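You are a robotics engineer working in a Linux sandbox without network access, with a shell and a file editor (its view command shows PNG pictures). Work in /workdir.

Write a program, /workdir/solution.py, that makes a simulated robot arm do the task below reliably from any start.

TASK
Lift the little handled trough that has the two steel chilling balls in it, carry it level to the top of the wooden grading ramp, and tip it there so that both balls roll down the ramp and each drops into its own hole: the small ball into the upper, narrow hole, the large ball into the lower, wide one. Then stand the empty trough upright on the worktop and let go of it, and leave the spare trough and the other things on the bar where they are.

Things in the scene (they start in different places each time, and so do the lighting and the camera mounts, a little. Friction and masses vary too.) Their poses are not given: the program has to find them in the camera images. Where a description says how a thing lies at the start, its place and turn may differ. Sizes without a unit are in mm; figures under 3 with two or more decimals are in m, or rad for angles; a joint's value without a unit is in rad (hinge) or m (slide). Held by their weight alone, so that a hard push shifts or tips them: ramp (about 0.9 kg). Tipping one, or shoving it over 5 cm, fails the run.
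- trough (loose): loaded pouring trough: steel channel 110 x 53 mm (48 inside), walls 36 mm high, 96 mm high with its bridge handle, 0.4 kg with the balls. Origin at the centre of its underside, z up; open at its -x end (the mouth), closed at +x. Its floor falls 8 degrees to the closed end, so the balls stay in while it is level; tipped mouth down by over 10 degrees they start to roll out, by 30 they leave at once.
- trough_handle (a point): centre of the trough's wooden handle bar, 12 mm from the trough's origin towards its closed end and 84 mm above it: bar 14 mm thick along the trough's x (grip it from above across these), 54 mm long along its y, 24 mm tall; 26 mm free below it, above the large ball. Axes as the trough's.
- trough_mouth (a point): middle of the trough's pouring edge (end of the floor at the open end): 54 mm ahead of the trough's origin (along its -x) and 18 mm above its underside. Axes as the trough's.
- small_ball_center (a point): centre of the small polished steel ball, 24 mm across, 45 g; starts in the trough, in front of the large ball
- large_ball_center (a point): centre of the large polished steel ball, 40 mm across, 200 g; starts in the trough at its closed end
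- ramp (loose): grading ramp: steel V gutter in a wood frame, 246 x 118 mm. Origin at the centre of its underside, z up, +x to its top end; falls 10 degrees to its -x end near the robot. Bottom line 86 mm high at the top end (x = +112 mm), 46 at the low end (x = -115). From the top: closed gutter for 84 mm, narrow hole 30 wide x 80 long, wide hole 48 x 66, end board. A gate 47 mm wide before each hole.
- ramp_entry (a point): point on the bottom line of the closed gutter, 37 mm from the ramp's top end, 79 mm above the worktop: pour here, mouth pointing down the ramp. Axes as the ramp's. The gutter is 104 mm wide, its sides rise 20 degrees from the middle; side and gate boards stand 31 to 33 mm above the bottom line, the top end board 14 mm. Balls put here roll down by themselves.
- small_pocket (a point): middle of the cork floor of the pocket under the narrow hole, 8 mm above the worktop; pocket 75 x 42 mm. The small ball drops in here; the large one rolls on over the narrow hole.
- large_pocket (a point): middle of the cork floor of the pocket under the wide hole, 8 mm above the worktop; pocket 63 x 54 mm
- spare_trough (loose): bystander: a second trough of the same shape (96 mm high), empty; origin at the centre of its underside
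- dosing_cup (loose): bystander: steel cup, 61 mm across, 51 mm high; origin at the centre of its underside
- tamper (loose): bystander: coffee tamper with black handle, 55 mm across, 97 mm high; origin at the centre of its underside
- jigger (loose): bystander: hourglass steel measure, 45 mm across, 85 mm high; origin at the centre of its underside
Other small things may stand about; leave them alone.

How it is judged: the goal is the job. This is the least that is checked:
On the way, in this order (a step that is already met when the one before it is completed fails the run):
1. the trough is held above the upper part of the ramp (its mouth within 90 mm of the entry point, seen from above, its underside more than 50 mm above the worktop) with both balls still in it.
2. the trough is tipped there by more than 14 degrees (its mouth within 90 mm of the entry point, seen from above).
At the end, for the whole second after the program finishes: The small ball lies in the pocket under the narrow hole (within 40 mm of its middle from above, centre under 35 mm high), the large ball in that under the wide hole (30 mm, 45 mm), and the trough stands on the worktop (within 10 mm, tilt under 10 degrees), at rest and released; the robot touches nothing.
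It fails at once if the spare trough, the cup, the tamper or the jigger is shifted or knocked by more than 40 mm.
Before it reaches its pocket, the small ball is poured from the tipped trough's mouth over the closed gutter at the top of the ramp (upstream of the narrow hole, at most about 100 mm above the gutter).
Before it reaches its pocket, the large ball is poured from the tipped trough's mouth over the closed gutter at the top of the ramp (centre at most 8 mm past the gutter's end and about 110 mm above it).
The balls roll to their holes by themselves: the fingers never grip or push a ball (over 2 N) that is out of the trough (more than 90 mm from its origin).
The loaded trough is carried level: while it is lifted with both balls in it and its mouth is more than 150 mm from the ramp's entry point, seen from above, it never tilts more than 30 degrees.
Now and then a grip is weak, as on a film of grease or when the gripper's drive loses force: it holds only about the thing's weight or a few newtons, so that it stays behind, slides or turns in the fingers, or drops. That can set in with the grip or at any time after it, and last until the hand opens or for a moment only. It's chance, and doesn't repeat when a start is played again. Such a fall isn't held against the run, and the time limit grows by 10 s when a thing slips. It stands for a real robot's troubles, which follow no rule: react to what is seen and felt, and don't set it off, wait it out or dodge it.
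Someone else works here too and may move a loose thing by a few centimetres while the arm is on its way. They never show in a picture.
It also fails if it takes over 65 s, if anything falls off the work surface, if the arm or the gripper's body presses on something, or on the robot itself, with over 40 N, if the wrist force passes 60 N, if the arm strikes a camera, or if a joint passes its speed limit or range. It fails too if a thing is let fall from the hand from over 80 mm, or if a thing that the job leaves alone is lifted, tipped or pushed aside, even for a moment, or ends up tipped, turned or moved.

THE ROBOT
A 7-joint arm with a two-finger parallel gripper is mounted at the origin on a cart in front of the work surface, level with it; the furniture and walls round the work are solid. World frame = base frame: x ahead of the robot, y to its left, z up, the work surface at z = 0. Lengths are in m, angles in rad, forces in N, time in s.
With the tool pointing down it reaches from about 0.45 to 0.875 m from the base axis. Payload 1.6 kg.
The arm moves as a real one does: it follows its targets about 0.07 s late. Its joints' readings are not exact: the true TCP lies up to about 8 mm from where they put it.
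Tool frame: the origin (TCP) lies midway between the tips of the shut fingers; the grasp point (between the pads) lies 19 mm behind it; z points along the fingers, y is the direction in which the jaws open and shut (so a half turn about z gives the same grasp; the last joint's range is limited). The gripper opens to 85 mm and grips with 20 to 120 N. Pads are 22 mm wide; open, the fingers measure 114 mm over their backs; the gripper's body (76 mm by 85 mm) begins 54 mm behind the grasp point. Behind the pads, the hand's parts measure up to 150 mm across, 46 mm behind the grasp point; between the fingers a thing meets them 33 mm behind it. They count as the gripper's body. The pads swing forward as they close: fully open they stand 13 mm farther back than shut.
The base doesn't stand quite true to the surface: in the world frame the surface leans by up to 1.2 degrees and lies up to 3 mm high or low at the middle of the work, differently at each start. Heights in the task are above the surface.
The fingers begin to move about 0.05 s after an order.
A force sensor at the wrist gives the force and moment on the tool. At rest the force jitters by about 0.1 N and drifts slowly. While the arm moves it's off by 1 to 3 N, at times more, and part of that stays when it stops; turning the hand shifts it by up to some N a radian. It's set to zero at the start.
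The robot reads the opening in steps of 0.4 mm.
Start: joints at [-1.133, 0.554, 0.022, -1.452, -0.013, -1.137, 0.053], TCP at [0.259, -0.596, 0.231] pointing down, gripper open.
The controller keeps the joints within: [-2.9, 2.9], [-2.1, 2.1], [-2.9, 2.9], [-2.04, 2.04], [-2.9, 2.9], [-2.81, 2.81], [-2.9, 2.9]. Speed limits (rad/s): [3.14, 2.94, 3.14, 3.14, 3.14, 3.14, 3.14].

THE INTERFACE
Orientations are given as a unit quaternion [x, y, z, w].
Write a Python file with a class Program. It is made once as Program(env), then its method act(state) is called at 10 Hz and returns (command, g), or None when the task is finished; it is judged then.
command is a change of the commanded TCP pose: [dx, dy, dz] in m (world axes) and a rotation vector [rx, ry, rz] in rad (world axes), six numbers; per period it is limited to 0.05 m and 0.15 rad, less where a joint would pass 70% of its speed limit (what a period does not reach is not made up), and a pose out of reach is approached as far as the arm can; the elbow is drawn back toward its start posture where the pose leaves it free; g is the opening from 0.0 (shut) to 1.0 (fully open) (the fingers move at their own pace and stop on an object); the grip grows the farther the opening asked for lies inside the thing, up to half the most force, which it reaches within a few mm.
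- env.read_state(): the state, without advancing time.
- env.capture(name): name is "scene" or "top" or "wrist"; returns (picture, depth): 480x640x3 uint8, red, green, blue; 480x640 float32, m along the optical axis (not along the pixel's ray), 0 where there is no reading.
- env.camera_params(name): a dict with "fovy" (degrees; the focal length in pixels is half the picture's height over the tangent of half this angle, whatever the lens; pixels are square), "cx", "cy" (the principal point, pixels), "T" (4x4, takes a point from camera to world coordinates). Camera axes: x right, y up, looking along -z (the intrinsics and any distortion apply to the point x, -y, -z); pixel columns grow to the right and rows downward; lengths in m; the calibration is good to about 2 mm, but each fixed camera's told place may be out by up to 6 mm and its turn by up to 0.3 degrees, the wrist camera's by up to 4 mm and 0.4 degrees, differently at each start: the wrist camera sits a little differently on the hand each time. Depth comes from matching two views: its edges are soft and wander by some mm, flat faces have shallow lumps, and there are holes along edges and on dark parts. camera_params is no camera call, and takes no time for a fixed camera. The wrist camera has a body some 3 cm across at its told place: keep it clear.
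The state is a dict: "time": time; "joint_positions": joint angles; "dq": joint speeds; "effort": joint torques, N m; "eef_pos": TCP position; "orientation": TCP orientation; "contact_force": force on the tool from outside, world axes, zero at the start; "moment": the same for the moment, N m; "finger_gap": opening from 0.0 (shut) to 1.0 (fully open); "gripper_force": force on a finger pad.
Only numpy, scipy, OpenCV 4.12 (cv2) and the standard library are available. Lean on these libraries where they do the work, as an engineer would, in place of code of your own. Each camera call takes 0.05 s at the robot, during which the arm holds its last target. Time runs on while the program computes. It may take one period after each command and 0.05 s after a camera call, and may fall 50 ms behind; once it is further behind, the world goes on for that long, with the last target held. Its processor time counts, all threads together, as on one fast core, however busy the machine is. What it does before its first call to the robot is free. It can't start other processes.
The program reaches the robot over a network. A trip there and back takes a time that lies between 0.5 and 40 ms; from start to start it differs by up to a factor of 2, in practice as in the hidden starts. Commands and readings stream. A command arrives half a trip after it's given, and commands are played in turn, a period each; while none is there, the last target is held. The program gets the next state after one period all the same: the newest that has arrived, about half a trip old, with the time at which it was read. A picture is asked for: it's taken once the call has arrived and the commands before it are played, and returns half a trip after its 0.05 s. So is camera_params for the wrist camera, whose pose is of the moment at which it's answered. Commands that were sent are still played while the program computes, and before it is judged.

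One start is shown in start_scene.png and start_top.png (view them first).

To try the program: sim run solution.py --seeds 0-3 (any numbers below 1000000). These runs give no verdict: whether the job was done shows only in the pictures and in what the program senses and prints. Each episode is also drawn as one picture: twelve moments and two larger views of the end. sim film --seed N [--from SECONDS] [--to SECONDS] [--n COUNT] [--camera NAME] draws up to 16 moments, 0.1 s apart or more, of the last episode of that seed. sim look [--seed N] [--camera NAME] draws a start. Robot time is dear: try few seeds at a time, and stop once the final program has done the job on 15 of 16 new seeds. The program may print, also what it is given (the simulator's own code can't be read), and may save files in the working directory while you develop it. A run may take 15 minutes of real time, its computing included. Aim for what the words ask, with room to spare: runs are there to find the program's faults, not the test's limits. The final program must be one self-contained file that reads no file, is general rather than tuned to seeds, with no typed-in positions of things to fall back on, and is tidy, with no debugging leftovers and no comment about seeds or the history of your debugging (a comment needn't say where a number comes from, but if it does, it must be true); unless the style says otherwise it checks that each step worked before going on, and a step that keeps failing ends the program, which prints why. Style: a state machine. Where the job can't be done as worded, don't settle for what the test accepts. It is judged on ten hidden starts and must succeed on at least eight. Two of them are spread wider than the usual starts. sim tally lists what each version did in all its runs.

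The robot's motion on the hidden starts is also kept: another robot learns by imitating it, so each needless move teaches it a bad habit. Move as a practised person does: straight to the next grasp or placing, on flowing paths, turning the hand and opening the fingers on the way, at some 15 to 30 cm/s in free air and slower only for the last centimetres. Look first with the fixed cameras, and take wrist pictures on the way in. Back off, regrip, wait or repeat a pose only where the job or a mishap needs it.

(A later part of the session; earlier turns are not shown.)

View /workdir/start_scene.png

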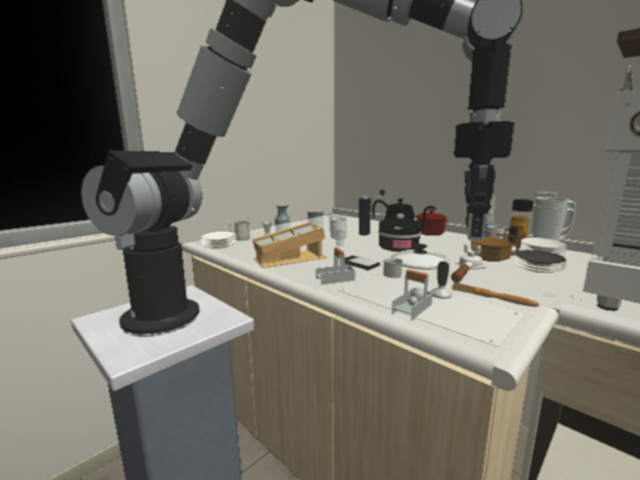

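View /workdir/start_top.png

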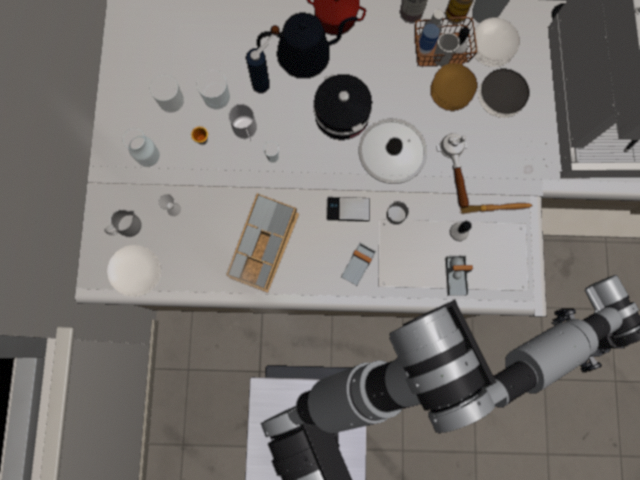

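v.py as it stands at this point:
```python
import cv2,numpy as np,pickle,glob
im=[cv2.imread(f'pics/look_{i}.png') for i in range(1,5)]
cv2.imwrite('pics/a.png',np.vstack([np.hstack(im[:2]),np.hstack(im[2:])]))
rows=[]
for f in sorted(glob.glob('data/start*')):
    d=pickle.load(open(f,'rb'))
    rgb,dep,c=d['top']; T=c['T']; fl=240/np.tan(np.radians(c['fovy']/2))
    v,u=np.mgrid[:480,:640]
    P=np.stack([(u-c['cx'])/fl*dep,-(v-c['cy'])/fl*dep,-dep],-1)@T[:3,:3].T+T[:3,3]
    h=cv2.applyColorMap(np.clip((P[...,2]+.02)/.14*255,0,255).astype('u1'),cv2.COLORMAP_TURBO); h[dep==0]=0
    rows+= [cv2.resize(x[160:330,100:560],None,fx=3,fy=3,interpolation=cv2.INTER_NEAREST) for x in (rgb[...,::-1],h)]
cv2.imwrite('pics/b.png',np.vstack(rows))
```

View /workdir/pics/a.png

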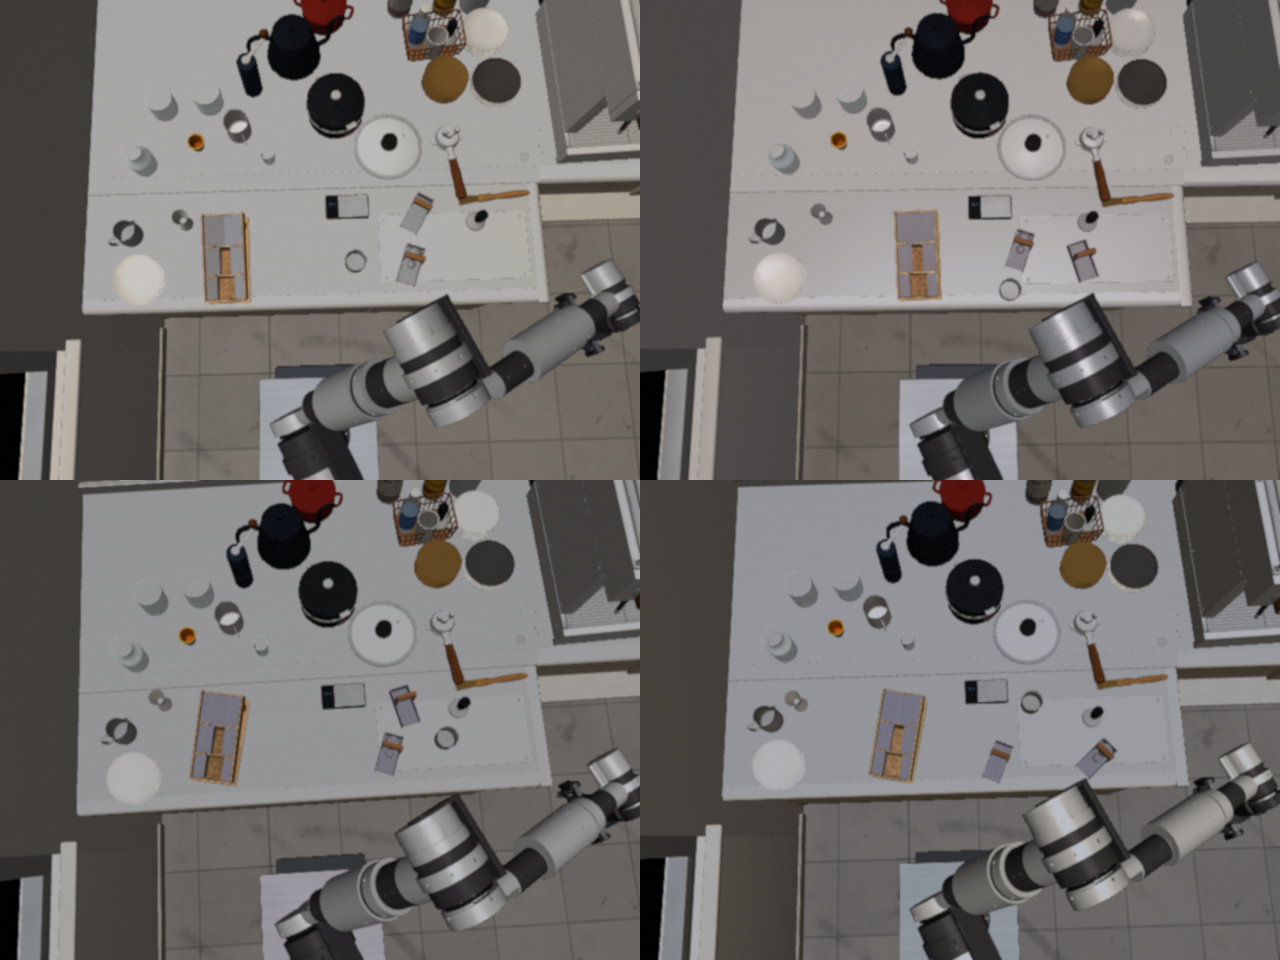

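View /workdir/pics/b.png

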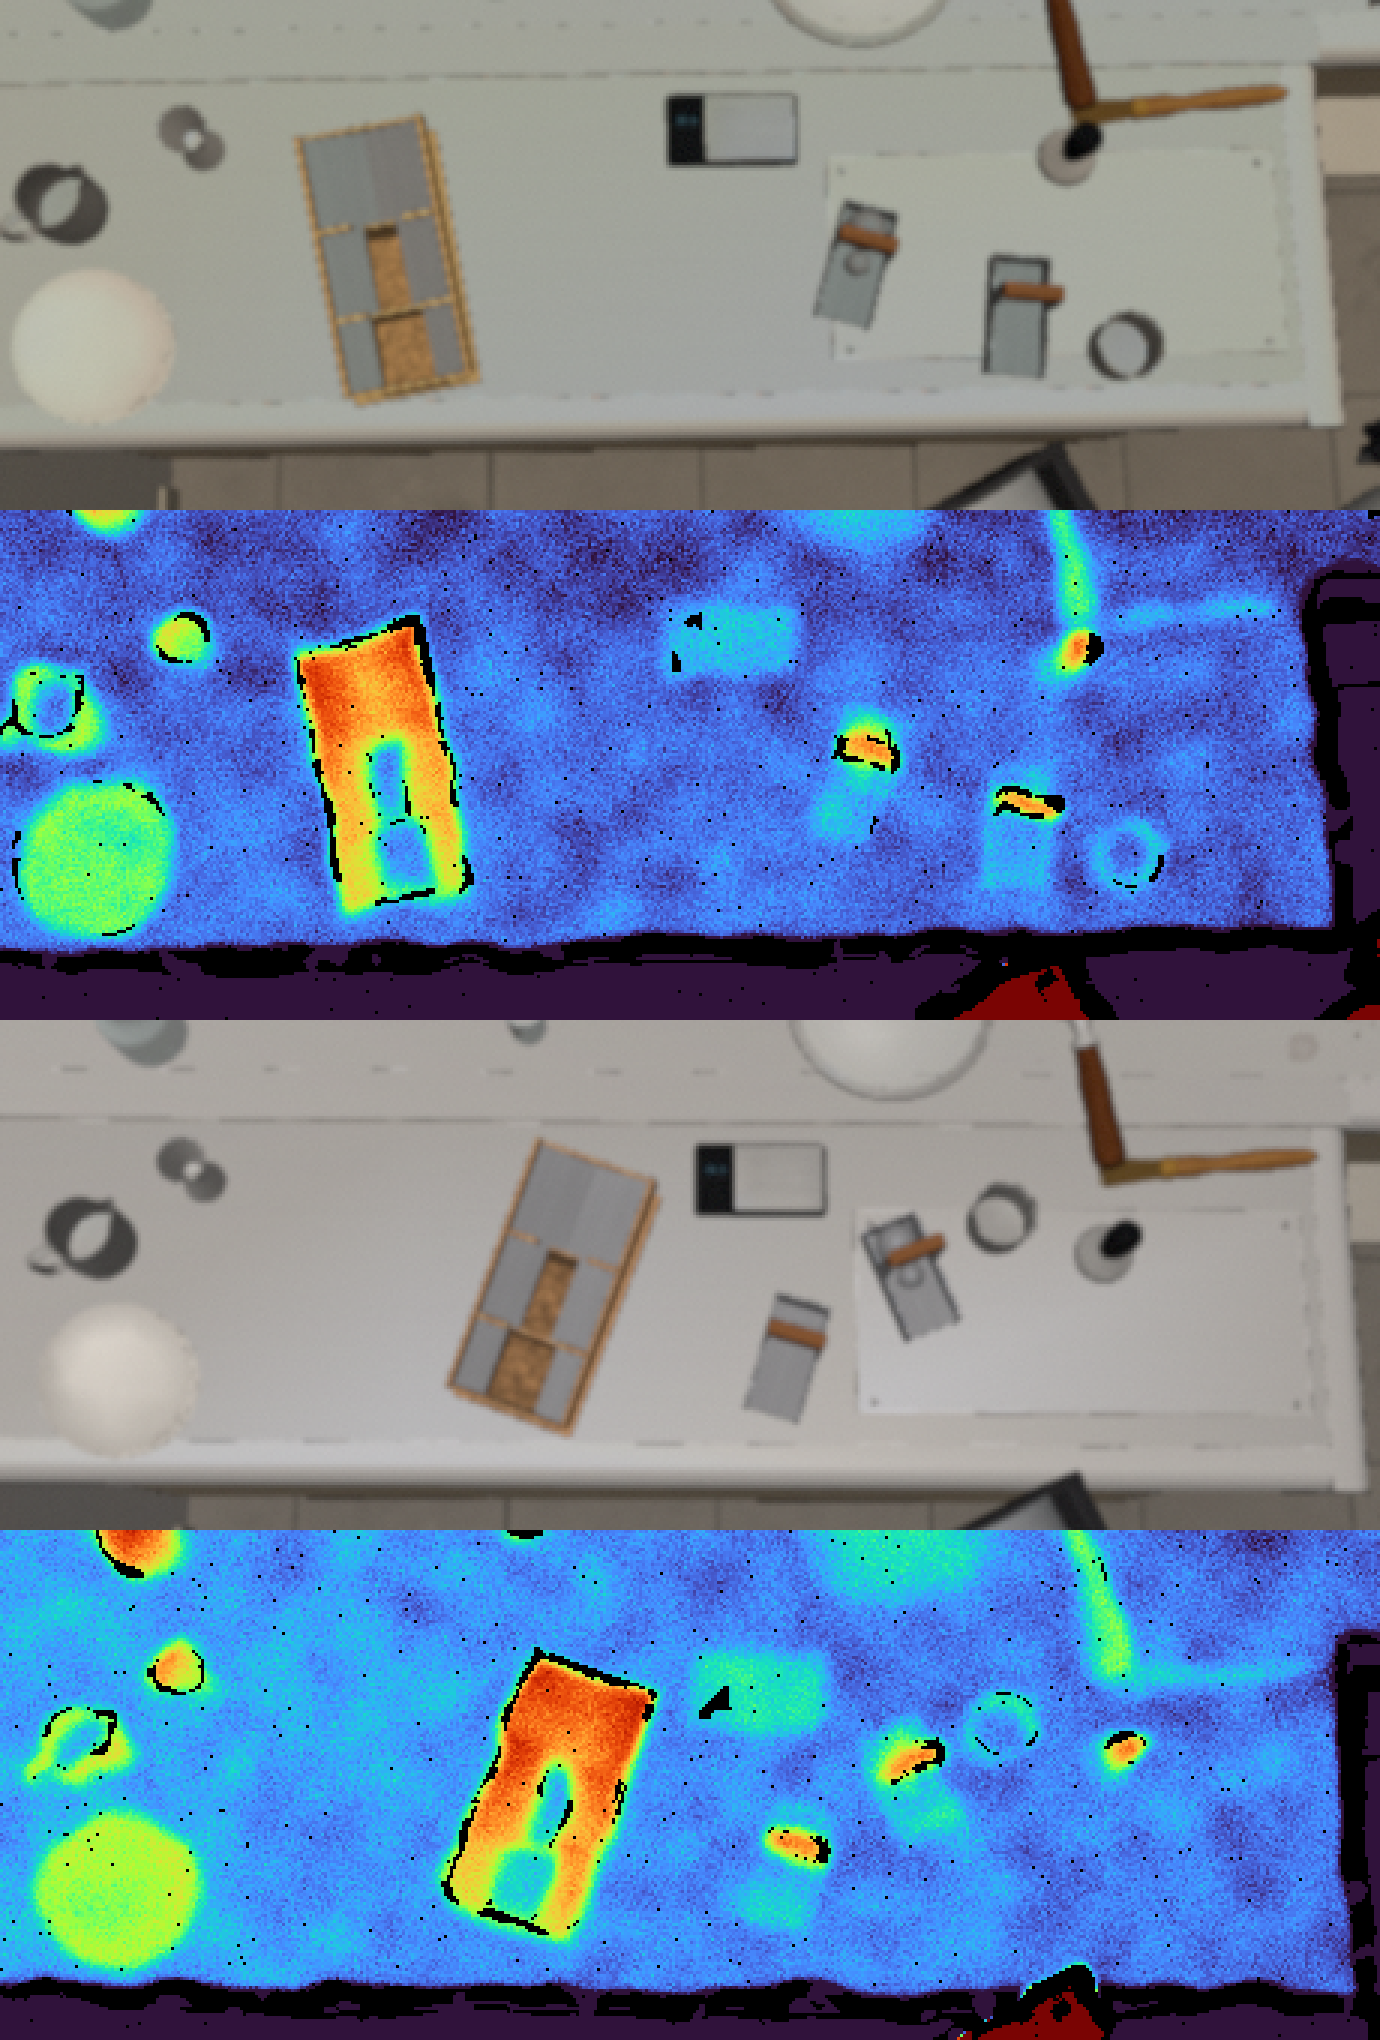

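```bash
cd /workdir; cat > v.py <<'E'
import cv2,numpy as np,pickle,glob
rows=[]
for f in sorted(glob.glob('data/start*')):
    d=pickle.load(open(f,'rb'))
    for n in ('top','scene'):
        rgb,dep,c=d[n]; T=c['T']; fl=240/np.tan(np.radians(c['fovy']/2))
        v,u=np.mgrid[:480,:640]
        P=np.stack([(u-c['cx'])/fl*dep,-(v-c['cy'])/fl*dep,-dep],-1)@T[:3,:3].T+T[:3,3]
        if n=='top':
            for uv in [(389,240),(444,257),(228,245),(405,240),(365,265),(285,245),(130,295),(530,295),(530,190)]: print(uv,P[uv[1],uv[0]].round(3),rgb[uv[1],uv[0]],cv2.cvtColor(rgb,cv2.COLOR_RGB2HSV)[uv[1],uv[0]])
            continue
        h=cv2.applyColorMap(np.clip((P[...,2]+.02)/.14*255,0,255).astype('u1'),cv2.COLORMAP_TURBO); h[dep==0]=0
        rows+= [cv2.resize(x[215:345,220:540],None,fx=4,fy=4,interpolation=cv2.INTER_NEAREST) for x in (rgb[...,::-1],h)]
cv2.imwrite('pics/b.png',np.vstack(rows))
E
python3 v.py
```

View /workdir/pics/b.png

```text
(389, 240) [ 0.504 -0.208  0.079] [108  70  38] [ 14 165 108]
(444, 257) [ 0.457 -0.357  0.066] [116  74  42] [ 13 163 116]
(228, 245) [0.51  0.236 0.008] [153 114  69] [ 16 140 153]
(405, 240) [ 0.515 -0.263  0.004] [168 170 160] [ 36  15 170]
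(365, 265) [ 0.447 -0.149 -0.004] [162 164 160] [ 45   6 164]
(285, 245) [ 0.509  0.076 -0.007] [161 165 156] [ 43  14 165]
(130, 295) [0.372 0.496 0.041] [191 187 169] [ 25  29 191]
(530, 295) [ 0.354 -0.608 -0.004] [167 167 158] [ 30  14 167]
(530, 190) [ 0.657 -0.633 -0.009] [161 162 150] [ 33  19 162]
(389, 240) [ 0.552 -0.201  0.024] [152 149 147] [ 12   8 152]
(444, 257) [ 0.508 -0.358 -0.001] [182 179 178] [  8   6 182]
(228, 245) [0.539 0.253 0.017] [175 171 169] [ 10   9 175]
(405, 240) [ 0.23  -0.023  1.613] [102  95  93] [  7  23 102]
(365, 265) [ 0.471 -0.128  0.087] [125  80  48] [ 12 157 125]
(285, 245) [0.54  0.092 0.011] [120  88  59] [ 14 130 120]
(130, 295) [0.394 0.511 0.048] [189 184 175] [ 19  19 189]
(530, 295) [ 0.4   -0.593  0.004] [163 157 153] [ 12  16 163]
(530, 190) [ 0.704 -0.614  0.002] [164 160 155] [ 17  14 164]
```

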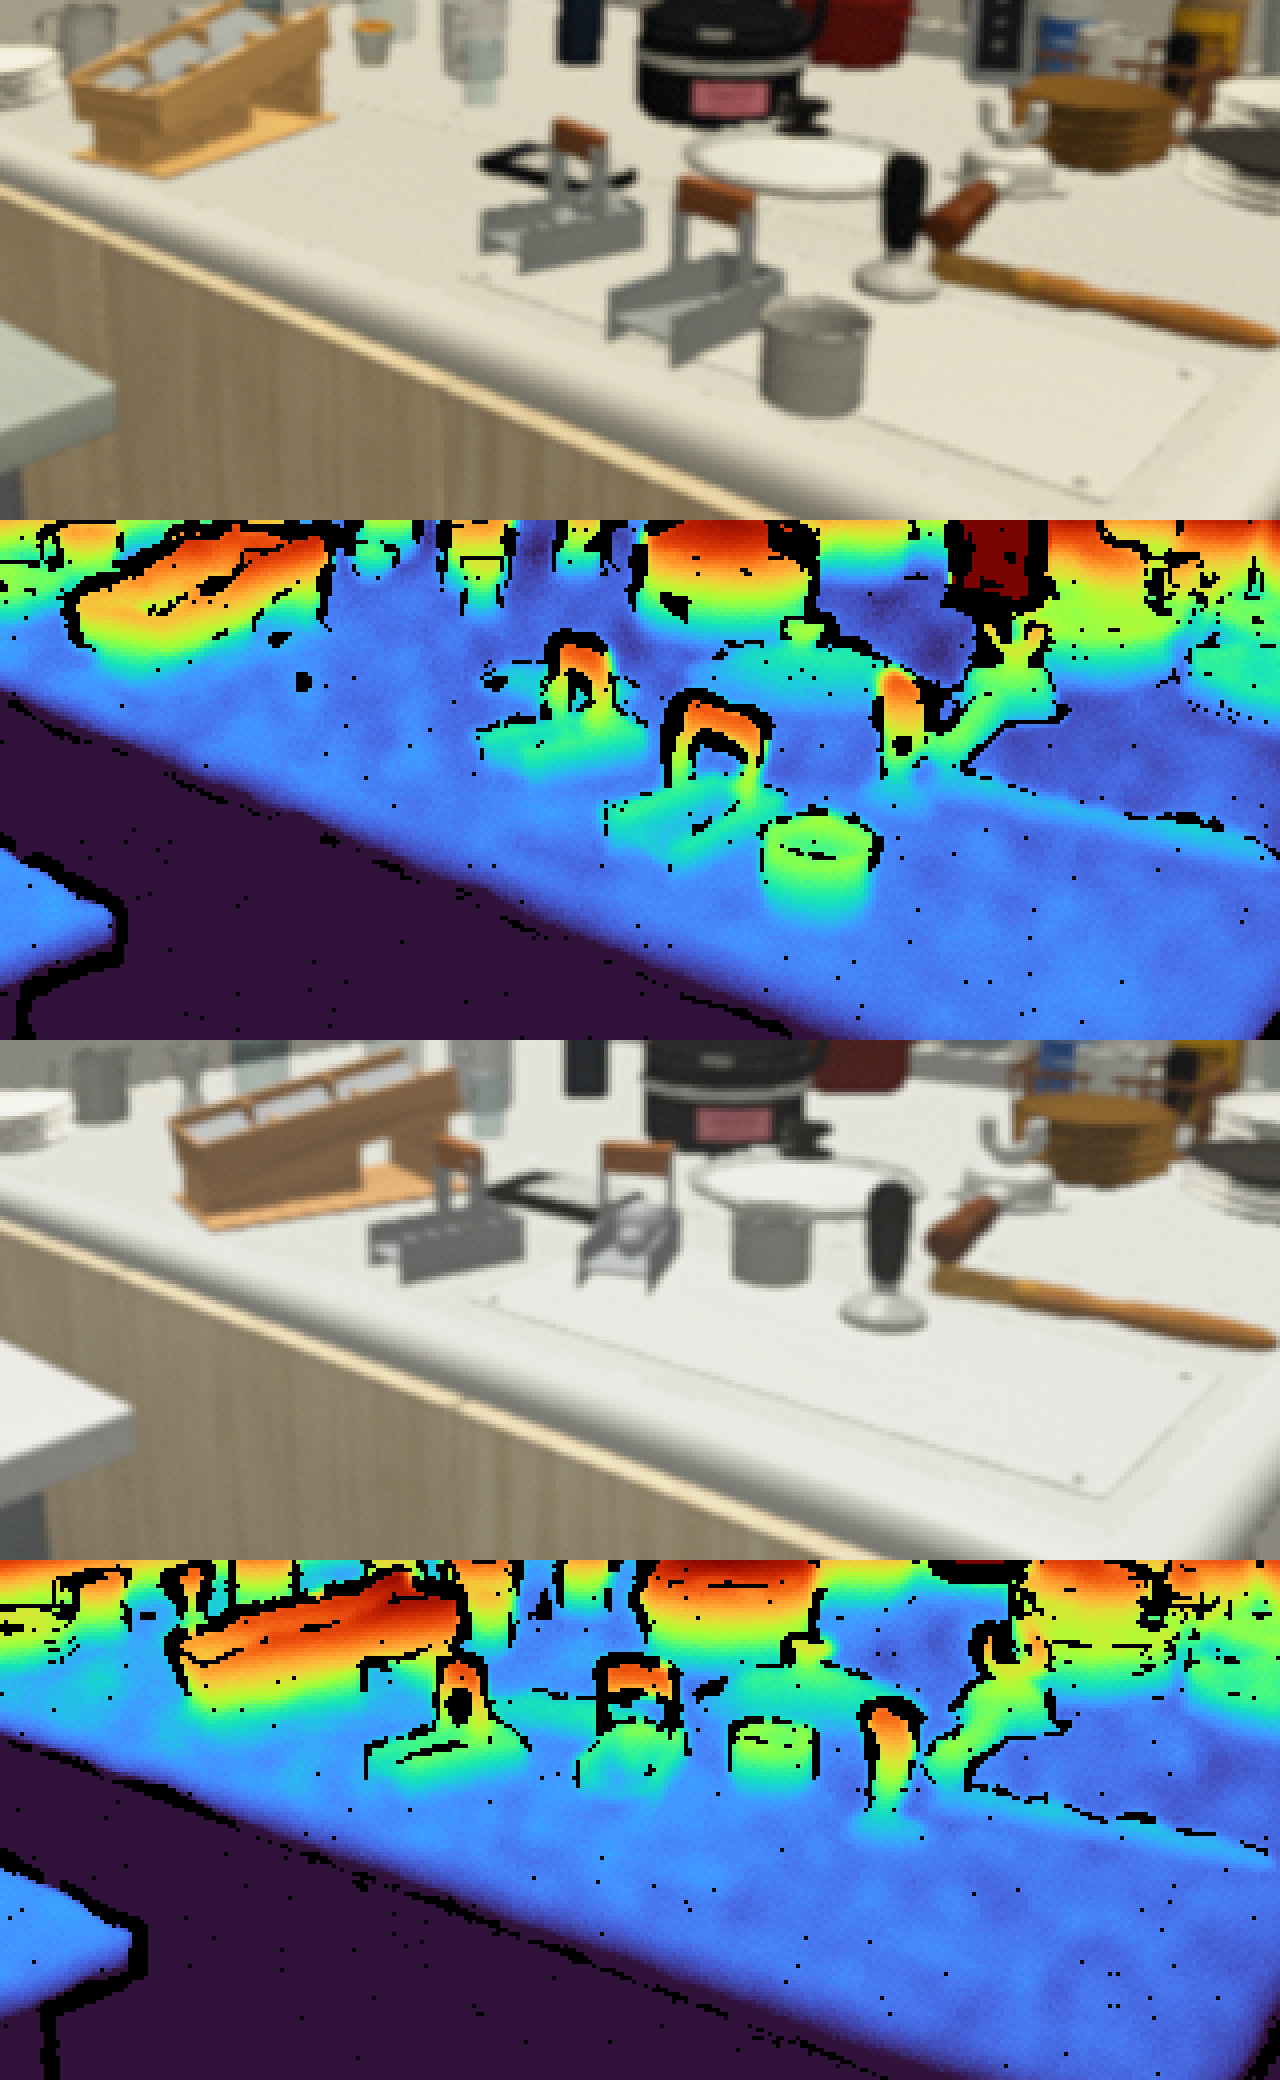

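```bash
cd /workdir; cat > explore.py <<'E'
import numpy as np, pickle, time
from scipy.spatial.transform import Rotation as Rot, Slerp
def down(yaw): return Rot.from_euler('z',yaw)*Rot.from_matrix([[0,-1,0],[-1,0,0],[0,0,-1]])
class Program:
    def __init__(s, env):
        s.env=env; s.g=s.run(); s.log=[]; s.pics=[]; s.grip=1.
    def act(s, st):
        s.st=st; s.log.append(st)
        if not hasattr(s,'p'): s.p=st['eef_pos'].copy(); s.R=Rot.from_quat(st['orientation'])
        r=next(s.g,None)
        st['cmd']=s.p.copy()
        if r is None: pickle.dump((s.log,s.pics),open('/workdir/data/ex.pkl','wb'))
        return r
    def snap(s,n='wrist'):
        a=s.env.read_state(); im=s.env.capture(n); b=s.env.read_state(); c=s.env.camera_params(n); d=s.env.read_state()
        s.pics.append((n,im,c,a,b,d)); print(n,s.st['time'],a['time'],b['time'],d['time'])
    def go(s,p,R,T,snaps=()):
        p0=s.p.copy(); sl=Slerp([0,1],Rot.concatenate([s.R,R])); n=int(T*10)
        for i in range(1,n+1):
            u=i/n; u=u*u*(3-2*u); q=p0+(np.array(p)-p0)*u; r=sl(u)
            c=np.r_[q-s.p,(r*s.R.inv()).as_rotvec()]; s.p=q; s.R=r
            if i in snaps: s.snap()
            yield c,s.grip
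    def wait(s,n):
        for i in range(n): yield np.zeros(6),s.grip
    def run(s):
        s.snap('top')
        yield from s.go([.495,-.205,.19],down(-.28),2.5,(14,18,21))
        yield from s.wait(4); s.snap(); s.snap('top')
        yield from s.go([.495,-.205,.125],down(-.28),.8,(4,))
        yield from s.wait(4); s.snap()
        yield from s.go([.495,-.205,.22],down(-.28),.8)
        yield from s.go([.62,.25,.22],down(.2),2.5,(16,20))
        yield from s.wait(4); s.snap(); s.snap('top'); s.snap('scene')
E
sim run explore.py --seeds 0; cat > v.py <<'E'
import cv2,numpy as np,pickle,glob
log,pics=pickle.load(open('data/ex.pkl','rb'))
rows=[]
for n,(rgb,dep),c,a,b,d in pics:
    T=c['T']; fl=240/np.tan(np.radians(c['fovy']/2))
    v,u=np.mgrid[:480,:640]
    P=np.stack([(u-c['cx'])/fl*dep,-(v-c['cy'])/fl*dep,-dep],-1)@T[:3,:3].T+T[:3,3]
    h=cv2.applyColorMap(np.clip((P[...,2]+.02)/.14*255,0,255).astype('u1'),cv2.COLORMAP_TURBO); h[dep==0]=0
    rows.append(np.hstack([rgb[...,::-1],h]))
cv2.imwrite('pics/a.png',np.vstack([rows[i] for i in (1,3,4,7)]))
cv2.imwrite('pics/b.png',np.vstack([rows[i] for i in (8,9,10,11)]))
for s in log: print(round(s['time'],3),(s['eef_pos']*1e3).round(1),(s['cmd']*1e3).round(1),s['contact_force'].round(1),s['joint_positions'].round(2))
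E
python3 v.py
```

View /workdir/pics/a.png

View /workdir/pics/b.png

```text
seed 0: ran (9.8 s)
  peaks (forces smoothed over 0.04 s; joint_speed as a share of its limit): {'wrist_N': 2.18, 'joint_speed': 0.27}
  printed:
    top 0.0 0.0 0.05 0.05
    wrist 1.35 1.35 1.4083 1.4083
    wrist 1.8083 1.8083 1.8583 1.8583
    wrist 2.1583 2.1583 2.2167 2.2167
    wrist 3.1167 3.1167 3.1667 3.1667
    top 3.1167 3.1667 3.225 3.225
    wrist 3.525 3.525 3.575 3.575
    wrist 4.475 4.475 4.525 4.5333
    wrist 6.8333 6.8333 6.8833 6.8833
    wrist 7.2833 7.2833 7.3333 7.3417
    wrist 8.3417 8.3417 8.3917 8.3917
    top 8.3417 8.3917 8.4417 8.4417
    scene 8.3417 8.4417 8.5 8.5
seed 0 drawn, picture: /workdir/pics/film_3_0.png
1 run
0.0 [ 259.  -596.1  230.8] [ 260.1 -594.3  230.6] [0. 0. 0.] [-1.13  0.55  0.02 -1.45 -0.01 -1.14  0.05]
0.15 [ 259.3 -596.   230.8] [ 263.3 -589.   230.1] [-0.2 -0.1  0.1] [-1.13  0.55  0.02 -1.45 -0.01 -1.14  0.06]
0.25 [ 260.9 -593.3  230.2] [ 268.4 -580.6  229.2] [-0.3 -0.5 -0.3] [-1.13  0.55  0.02 -1.46 -0.01 -1.13  0.07]
0.35 [ 264.7 -586.2  229.5] [ 275.2 -569.3  228. ] [-0.3  0.4  0.4] [-1.11  0.54  0.02 -1.47 -0.01 -1.13  0.09]
0.45 [ 270.8 -576.2  228.9] [ 283.6 -555.4  226.6] [ 0.1 -0.3  0.2] [-1.09  0.53  0.01 -1.49 -0.01 -1.12  0.12]
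0.55 [ 278.5 -563.8  227.9] [ 293.3 -539.3  224.9] [ 0.1 -0.1 -0.7] [-1.07  0.52  0.   -1.52 -0.   -1.1   0.15]
0.65 [ 287.5 -549.   226.5] [ 304.2 -521.3  223. ] [0.2 0.5 0.2] [-1.04  0.51 -0.   -1.54  0.   -1.09  0.2 ]
0.75 [ 297.8 -532.1  224.8] [ 316.1 -501.6  221. ] [-0.3 -0.8  0.4] [-1.01  0.5  -0.01 -1.57  0.01 -1.08  0.25]
0.85 [ 309.1 -513.3  222.9] [ 328.8 -480.5  218.8] [ 1.2 -1.1  0.1] [-0.97  0.48 -0.02 -1.6   0.01 -1.06  0.32]
0.95 [ 321.4 -493.1  220.8] [ 342.1 -458.4  216.5] [ 0.7 -1.1 -0.4] [-0.92  0.47 -0.03 -1.63  0.02 -1.04  0.38]
1.05 [ 334.4 -471.6  218.7] [ 355.9 -435.6  214.1] [ 1.4 -0.4 -0. ] [-0.88  0.45 -0.04 -1.66  0.02 -1.03  0.46]
1.15 [ 348.  -449.1  216.4] [ 369.9 -412.3  211.6] [ 2.1 -0.7 -0.1] [-0.83  0.44 -0.05 -1.69  0.02 -1.01  0.54]
1.25 [ 361.9 -426.   214. ] [ 384.1 -388.8  209.2] [ 1.7 -0.9  0.2] [-0.78  0.43 -0.05 -1.71  0.03 -1.    0.62]
1.35 [ 376.  -402.6  211.6] [ 398.2 -365.5  206.8] [ 1.9 -0.4 -1.1] [-0.73  0.42 -0.06 -1.74  0.03 -0.99  0.71]
1.508 [ 390.9 -378.8  209.4] [ 411.9 -342.7  204.4] [ 2.4 -2.2 -0.1] [-0.67  0.41 -0.06 -1.76  0.03 -0.97  0.8 ]
1.608 [ 403.3 -356.9  206.6] [ 425.3 -320.6  202.1] [ 2.8 -0.4  0.2] [-0.62  0.41 -0.07 -1.77  0.03 -0.96  0.88]
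1.708 [ 417.6 -333.6  204.4] [ 438.  -299.5  199.9] [ 3.5 -1.  -0.2] [-0.57  0.4  -0.07 -1.79  0.03 -0.95  0.97]
1.808 [ 430.9 -311.7  202.2] [ 449.9 -279.8  197.8] [ 3.1 -1.2 -0.4] [-0.52  0.4  -0.07 -1.79  0.03 -0.95  1.06]
1.958 [ 443.6 -290.6  200.4] [ 460.7 -261.8  195.9] [ 3.4 -3.1 -0.1] [-0.47  0.4  -0.08 -1.8   0.04 -0.94  1.14]
2.058 [ 454.4 -272.9  199.1] [ 470.5 -245.7  194.2] [ 3.7 -1.9  0. ] [-0.43  0.4  -0.08 -1.8   0.04 -0.94  1.21]
2.158 [ 465.2 -254.8  197.4] [ 478.8 -231.8  192.8] [ 3.7 -1.6 -0.3] [-0.39  0.4  -0.08 -1.8   0.04 -0.93  1.28]
2.317 [ 473.9 -239.1  195.2] [ 485.6 -220.5  191.6] [ 3.4 -2.5  0.8] [-0.36  0.41 -0.08 -1.8   0.04 -0.93  1.34]
2.417 [ 480.4 -227.2  193.5] [ 490.7 -212.1  190.7] [ 4.1 -2.1 -0.1] [-0.33  0.41 -0.08 -1.8   0.04 -0.93  1.39]
2.517 [ 486.8 -216.5  192.3] [ 493.9 -206.8  190.2] [ 4.  -2.4 -0.2] [-0.31  0.42 -0.08 -1.8   0.04 -0.93  1.43]
2.617 [ 491.3 -209.2  191.5] [ 495. -205.  190.] [ 4.4 -2.1 -0.1] [-0.29  0.42 -0.08 -1.8   0.04 -0.93  1.45]
2.717 [ 493.9 -205.6  191. ] [ 495. -205.  190.] [ 4.3 -1.8 -0.5] [-0.28  0.42 -0.08 -1.8   0.04 -0.93  1.47]
2.817 [ 494.5 -205.   190.6] [ 495. -205.  190.] [ 4.2 -2.7 -0.2] [-0.28  0.42 -0.08 -1.8   0.04 -0.93  1.47]
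2.917 [ 494.7 -205.   190.6] [ 495. -205.  190.] [ 4.2 -2.4 -0.2] [-0.28  0.42 -0.08 -1.8   0.04 -0.93  1.47]
3.017 [ 494.7 -205.   190.6] [ 495. -205.  190.] [ 4.1 -2.7 -0. ] [-0.28  0.42 -0.08 -1.8   0.04 -0.93  1.47]
3.117 [ 494.8 -205.   190.6] [ 495.  -205.   187.2] [ 4.4 -2.6 -0.2] [-0.28  0.42 -0.08 -1.8   0.04 -0.93  1.47]
3.325 [ 495.8 -205.   190. ] [ 495.  -205.   179.8] [ 4.4 -2.7  0.1] [-0.28  0.42 -0.08 -1.8   0.04 -0.92  1.47]
3.425 [ 496.4 -205.5  185.9] [ 495.  -205.   169.4] [ 4.  -2.6  0.6] [-0.28  0.43 -0.08 -1.8   0.04 -0.91  1.47]
3.525 [ 495.7 -205.5  176.7] [ 495.  -205.   157.5] [ 4.5 -2.2 -0.1] [-0.28  0.44 -0.08 -1.81  0.04 -0.89  1.47]
3.675 [ 495.2 -205.3  164.3] [ 495.  -205.   145.6] [ 3.9 -2.5  0.6] [-0.28  0.46 -0.08 -1.82  0.04 -0.87  1.47]
3.775 [ 495.3 -205.3  153.3] [ 495.  -205.   135.2] [ 4.3 -2.9  0.5] [-0.29  0.47 -0.08 -1.83  0.04 -0.84  1.47]
3.875 [ 494.8 -205.   141.1] [ 495.  -205.   127.8] [ 4.4 -2.2 -0. ] [-0.29  0.49 -0.07 -1.84  0.05 -0.82  1.47]
3.975 [ 494.5 -205.   131.5] [ 495. -205.  125.] [ 4.  -2.5 -0.4] [-0.29  0.5  -0.07 -1.85  0.05 -0.8   1.47]
4.075 [ 494.5 -204.9  125.9] [ 495. -205.  125.] [ 4.2 -2.3 -0.2] [-0.29  0.51 -0.07 -1.85  0.05 -0.79  1.47]
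4.175 [ 494.7 -205.   124.8] [ 495. -205.  125.] [ 4.3 -2.3  0.2] [-0.29  0.51 -0.07 -1.85  0.05 -0.78  1.47]
4.275 [ 494.8 -205.1  124.8] [ 495. -205.  125.] [ 4.5 -2.3  0.1] [-0.29  0.51 -0.07 -1.85  0.05 -0.78  1.47]
4.375 [ 494.9 -205.1  125.1] [ 495. -205.  125.] [ 4.2 -2.3 -0.1] [-0.29  0.51 -0.07 -1.85  0.05 -0.78  1.47]
4.475 [ 494.9 -205.1  125.3] [ 495.  -205.   129.1] [ 4.3 -2.2 -0.2] [-0.29  0.51 -0.07 -1.85  0.05 -0.78  1.47]
4.633 [ 494.6 -205.   126.3] [ 495.  -205.   139.8] [ 4.2 -2.2 -0.6] [-0.29  0.51 -0.07 -1.85  0.05 -0.78  1.47]
4.733 [ 493.8 -204.3  132.3] [ 495.  -205.   155.1] [ 4.3 -2.6 -0.4] [-0.29  0.5  -0.07 -1.85  0.05 -0.8   1.47]
4.833 [ 494.5 -204.5  145.6] [ 495.  -205.   172.5] [ 4.4 -2.6 -0.7] [-0.29  0.48 -0.07 -1.84  0.05 -0.83  1.47]
4.933 [ 495.  -204.8  162.6] [ 495.  -205.   189.9] [ 4.7 -1.7 -0.1] [-0.29  0.46 -0.07 -1.82  0.04 -0.86  1.47]
5.033 [ 495.2 -205.   180.7] [ 495.  -205.   205.2] [ 4.7 -2.7 -0.1] [-0.29  0.43 -0.07 -1.81  0.04 -0.9   1.47]
5.133 [ 495.4 -205.1  197.7] [ 495.  -205.   215.9] [ 3.5 -2.8 -0.6] [-0.29  0.41 -0.07 -1.79  0.04 -0.94  1.48]
5.233 [ 495.5 -205.2  211.5] [ 495. -205.  220.] [ 4.6 -2.8  0.4] [-0.29  0.4  -0.07 -1.77  0.04 -0.97  1.48]
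5.333 [ 495.5 -205.4  219.6] [ 495.6 -202.9  220. ] [ 4.3 -2.3  0. ] [-0.29  0.39 -0.07 -1.77  0.03 -0.99  1.48]
5.433 [ 495.3 -204.6  221.2] [ 497.3 -196.7  220. ] [ 4.  -2.5 -0.5] [-0.28  0.38 -0.07 -1.76  0.03 -0.99  1.48]
5.533 [ 496.3 -201.9  221.1] [ 500.  -186.9  220. ] [ 4.3 -3.2  0.1] [-0.28  0.38 -0.07 -1.76  0.03 -0.99  1.48]
5.633 [ 497.9 -194.   220.1] [ 503.6 -173.8  220. ] [ 3.5 -2.4 -0.2] [-0.27  0.38 -0.07 -1.77  0.03 -0.99  1.49]
5.733 [ 501.  -181.9  219.8] [ 508.  -157.7  220. ] [ 4.6 -3.   0.9] [-0.25  0.38 -0.06 -1.77  0.03 -0.99  1.51]
5.833 [ 505.3 -167.1  220.2] [ 513.1 -139.   220. ] [ 4.3 -2.8 -0.3] [-0.22  0.38 -0.06 -1.78  0.02 -0.99  1.52]
5.933 [ 510.2 -149.6  220.5] [ 518.9 -118.   220. ] [ 4.7 -2.1  0.5] [-0.2   0.37 -0.05 -1.78  0.02 -0.99  1.54]
6.033 [ 515.7 -129.8  220.6] [525.2 -95.  220. ] [ 4.  -2.2  0.2] [-0.17  0.37 -0.04 -1.78  0.02 -0.99  1.56]
6.133 [ 521.6 -108.   220.5] [531.9 -70.6 220. ] [ 3.1 -2.4 -0. ] [-0.13  0.37 -0.03 -1.78  0.01 -0.99  1.59]
6.233 [527.6 -84.3 220.5] [539.  -44.8 220. ] [ 2.8 -2.4  0. ] [-0.1   0.37 -0.01 -1.78  0.01 -0.99  1.61]
6.333 [534.5 -59.2 221.1] [546.3 -18.3 220. ] [ 2.9 -2.3  0.7] [-0.06  0.37  0.   -1.77 -0.   -0.99  1.64]
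6.433 [541.6 -33.1 221.2] [553.8   8.9 220. ] [ 2.8 -1.7 -0.4] [-0.02  0.38  0.01 -1.76 -0.01 -1.    1.67]
6.533 [549.   -6.3 221.2] [561.2  36.1 220. ] [ 2.2 -2.3  0.1] [ 0.02  0.39  0.03 -1.75 -0.01 -1.    1.69]
6.633 [556.4  21.  221.3] [568.7  63.3 220. ] [ 2.8 -1.3 -0. ] [ 0.06  0.4   0.04 -1.73 -0.02 -1.01  1.72]
6.733 [563.8  48.3 221.3] [576.   89.8 220. ] [ 2.5 -1.7  0.2] [ 0.09  0.41  0.06 -1.71 -0.03 -1.02  1.74]
6.833 [571.1  75.3 221.2] [583.1 115.6 220. ] [ 3.1 -1.5  0.2] [ 0.13  0.43  0.07 -1.69 -0.03 -1.03  1.76]
6.983 [578.  101.3 220.7] [589.8 140.  220. ] [ 1.7 -2.4 -0. ] [ 0.16  0.44  0.08 -1.66 -0.04 -1.04  1.79]
7.083 [585.9 124.6 221.6] [596.1 163.  220. ] [ 2.5 -0.9  0.6] [ 0.19  0.46  0.09 -1.63 -0.05 -1.05  1.8 ]
7.183 [592.6 150.1 220.9] [601.9 184.  220. ] [1.9 0.1 0.3] [ 0.22  0.48  0.11 -1.6  -0.06 -1.06  1.82]
7.283 [598.4 172.5 220.4] [607.  202.7 220. ] [ 2.1 -0.7 -0.3] [ 0.24  0.5   0.12 -1.57 -0.06 -1.08  1.83]
7.442 [603.3 192.  219.9] [611.4 218.8 220. ] [ 1.  -1.5 -0.6] [ 0.27  0.52  0.13 -1.54 -0.07 -1.09  1.84]
7.542 [609.3 208.4 221.5] [615.  231.9 220. ] [ 2.   0.1 -0. ] [ 0.29  0.53  0.13 -1.51 -0.08 -1.1   1.85]
7.642 [613.1 224.7 220.7] [617.7 241.7 220. ] [ 1.5 -0.2 -0.3] [ 0.3   0.55  0.14 -1.48 -0.08 -1.12  1.86]
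7.742 [616.  236.6 219.9] [619.4 247.9 220. ] [ 1.4  0.3 -0.1] [ 0.32  0.56  0.14 -1.46 -0.08 -1.12  1.86]
7.842 [618.3 244.8 219.9] [620. 250. 220.] [ 1.7 -0.1  0.2] [ 0.33  0.57  0.14 -1.45 -0.09 -1.13  1.86]
7.942 [619.4 249.7 220. ] [620. 250. 220.] [ 1.4  0.1 -0. ] [ 0.33  0.58  0.14 -1.44 -0.09 -1.14  1.86]
8.042 [619.9 250.6 220.4] [620. 250. 220.] [ 1.4 -0.1 -0. ] [ 0.34  0.58  0.14 -1.43 -0.09 -1.14  1.86]
8.142 [620.  249.7 220.7] [620. 250. 220.] [ 1.3 -0.4  0.2] [ 0.34  0.58  0.13 -1.43 -0.08 -1.14  1.86]
8.242 [620.1 249.5 220.9] [620. 250. 220.] [ 1.4 -0.4  0.3] [ 0.34  0.58  0.13 -1.43 -0.08 -1.14  1.86]
8.342 [620.1 249.6 220.8] [620. 250. 220.] [ 1.2 -0.4  0.4] [ 0.35  0.58  0.13 -1.43 -0.08 -1.14  1.86]
```

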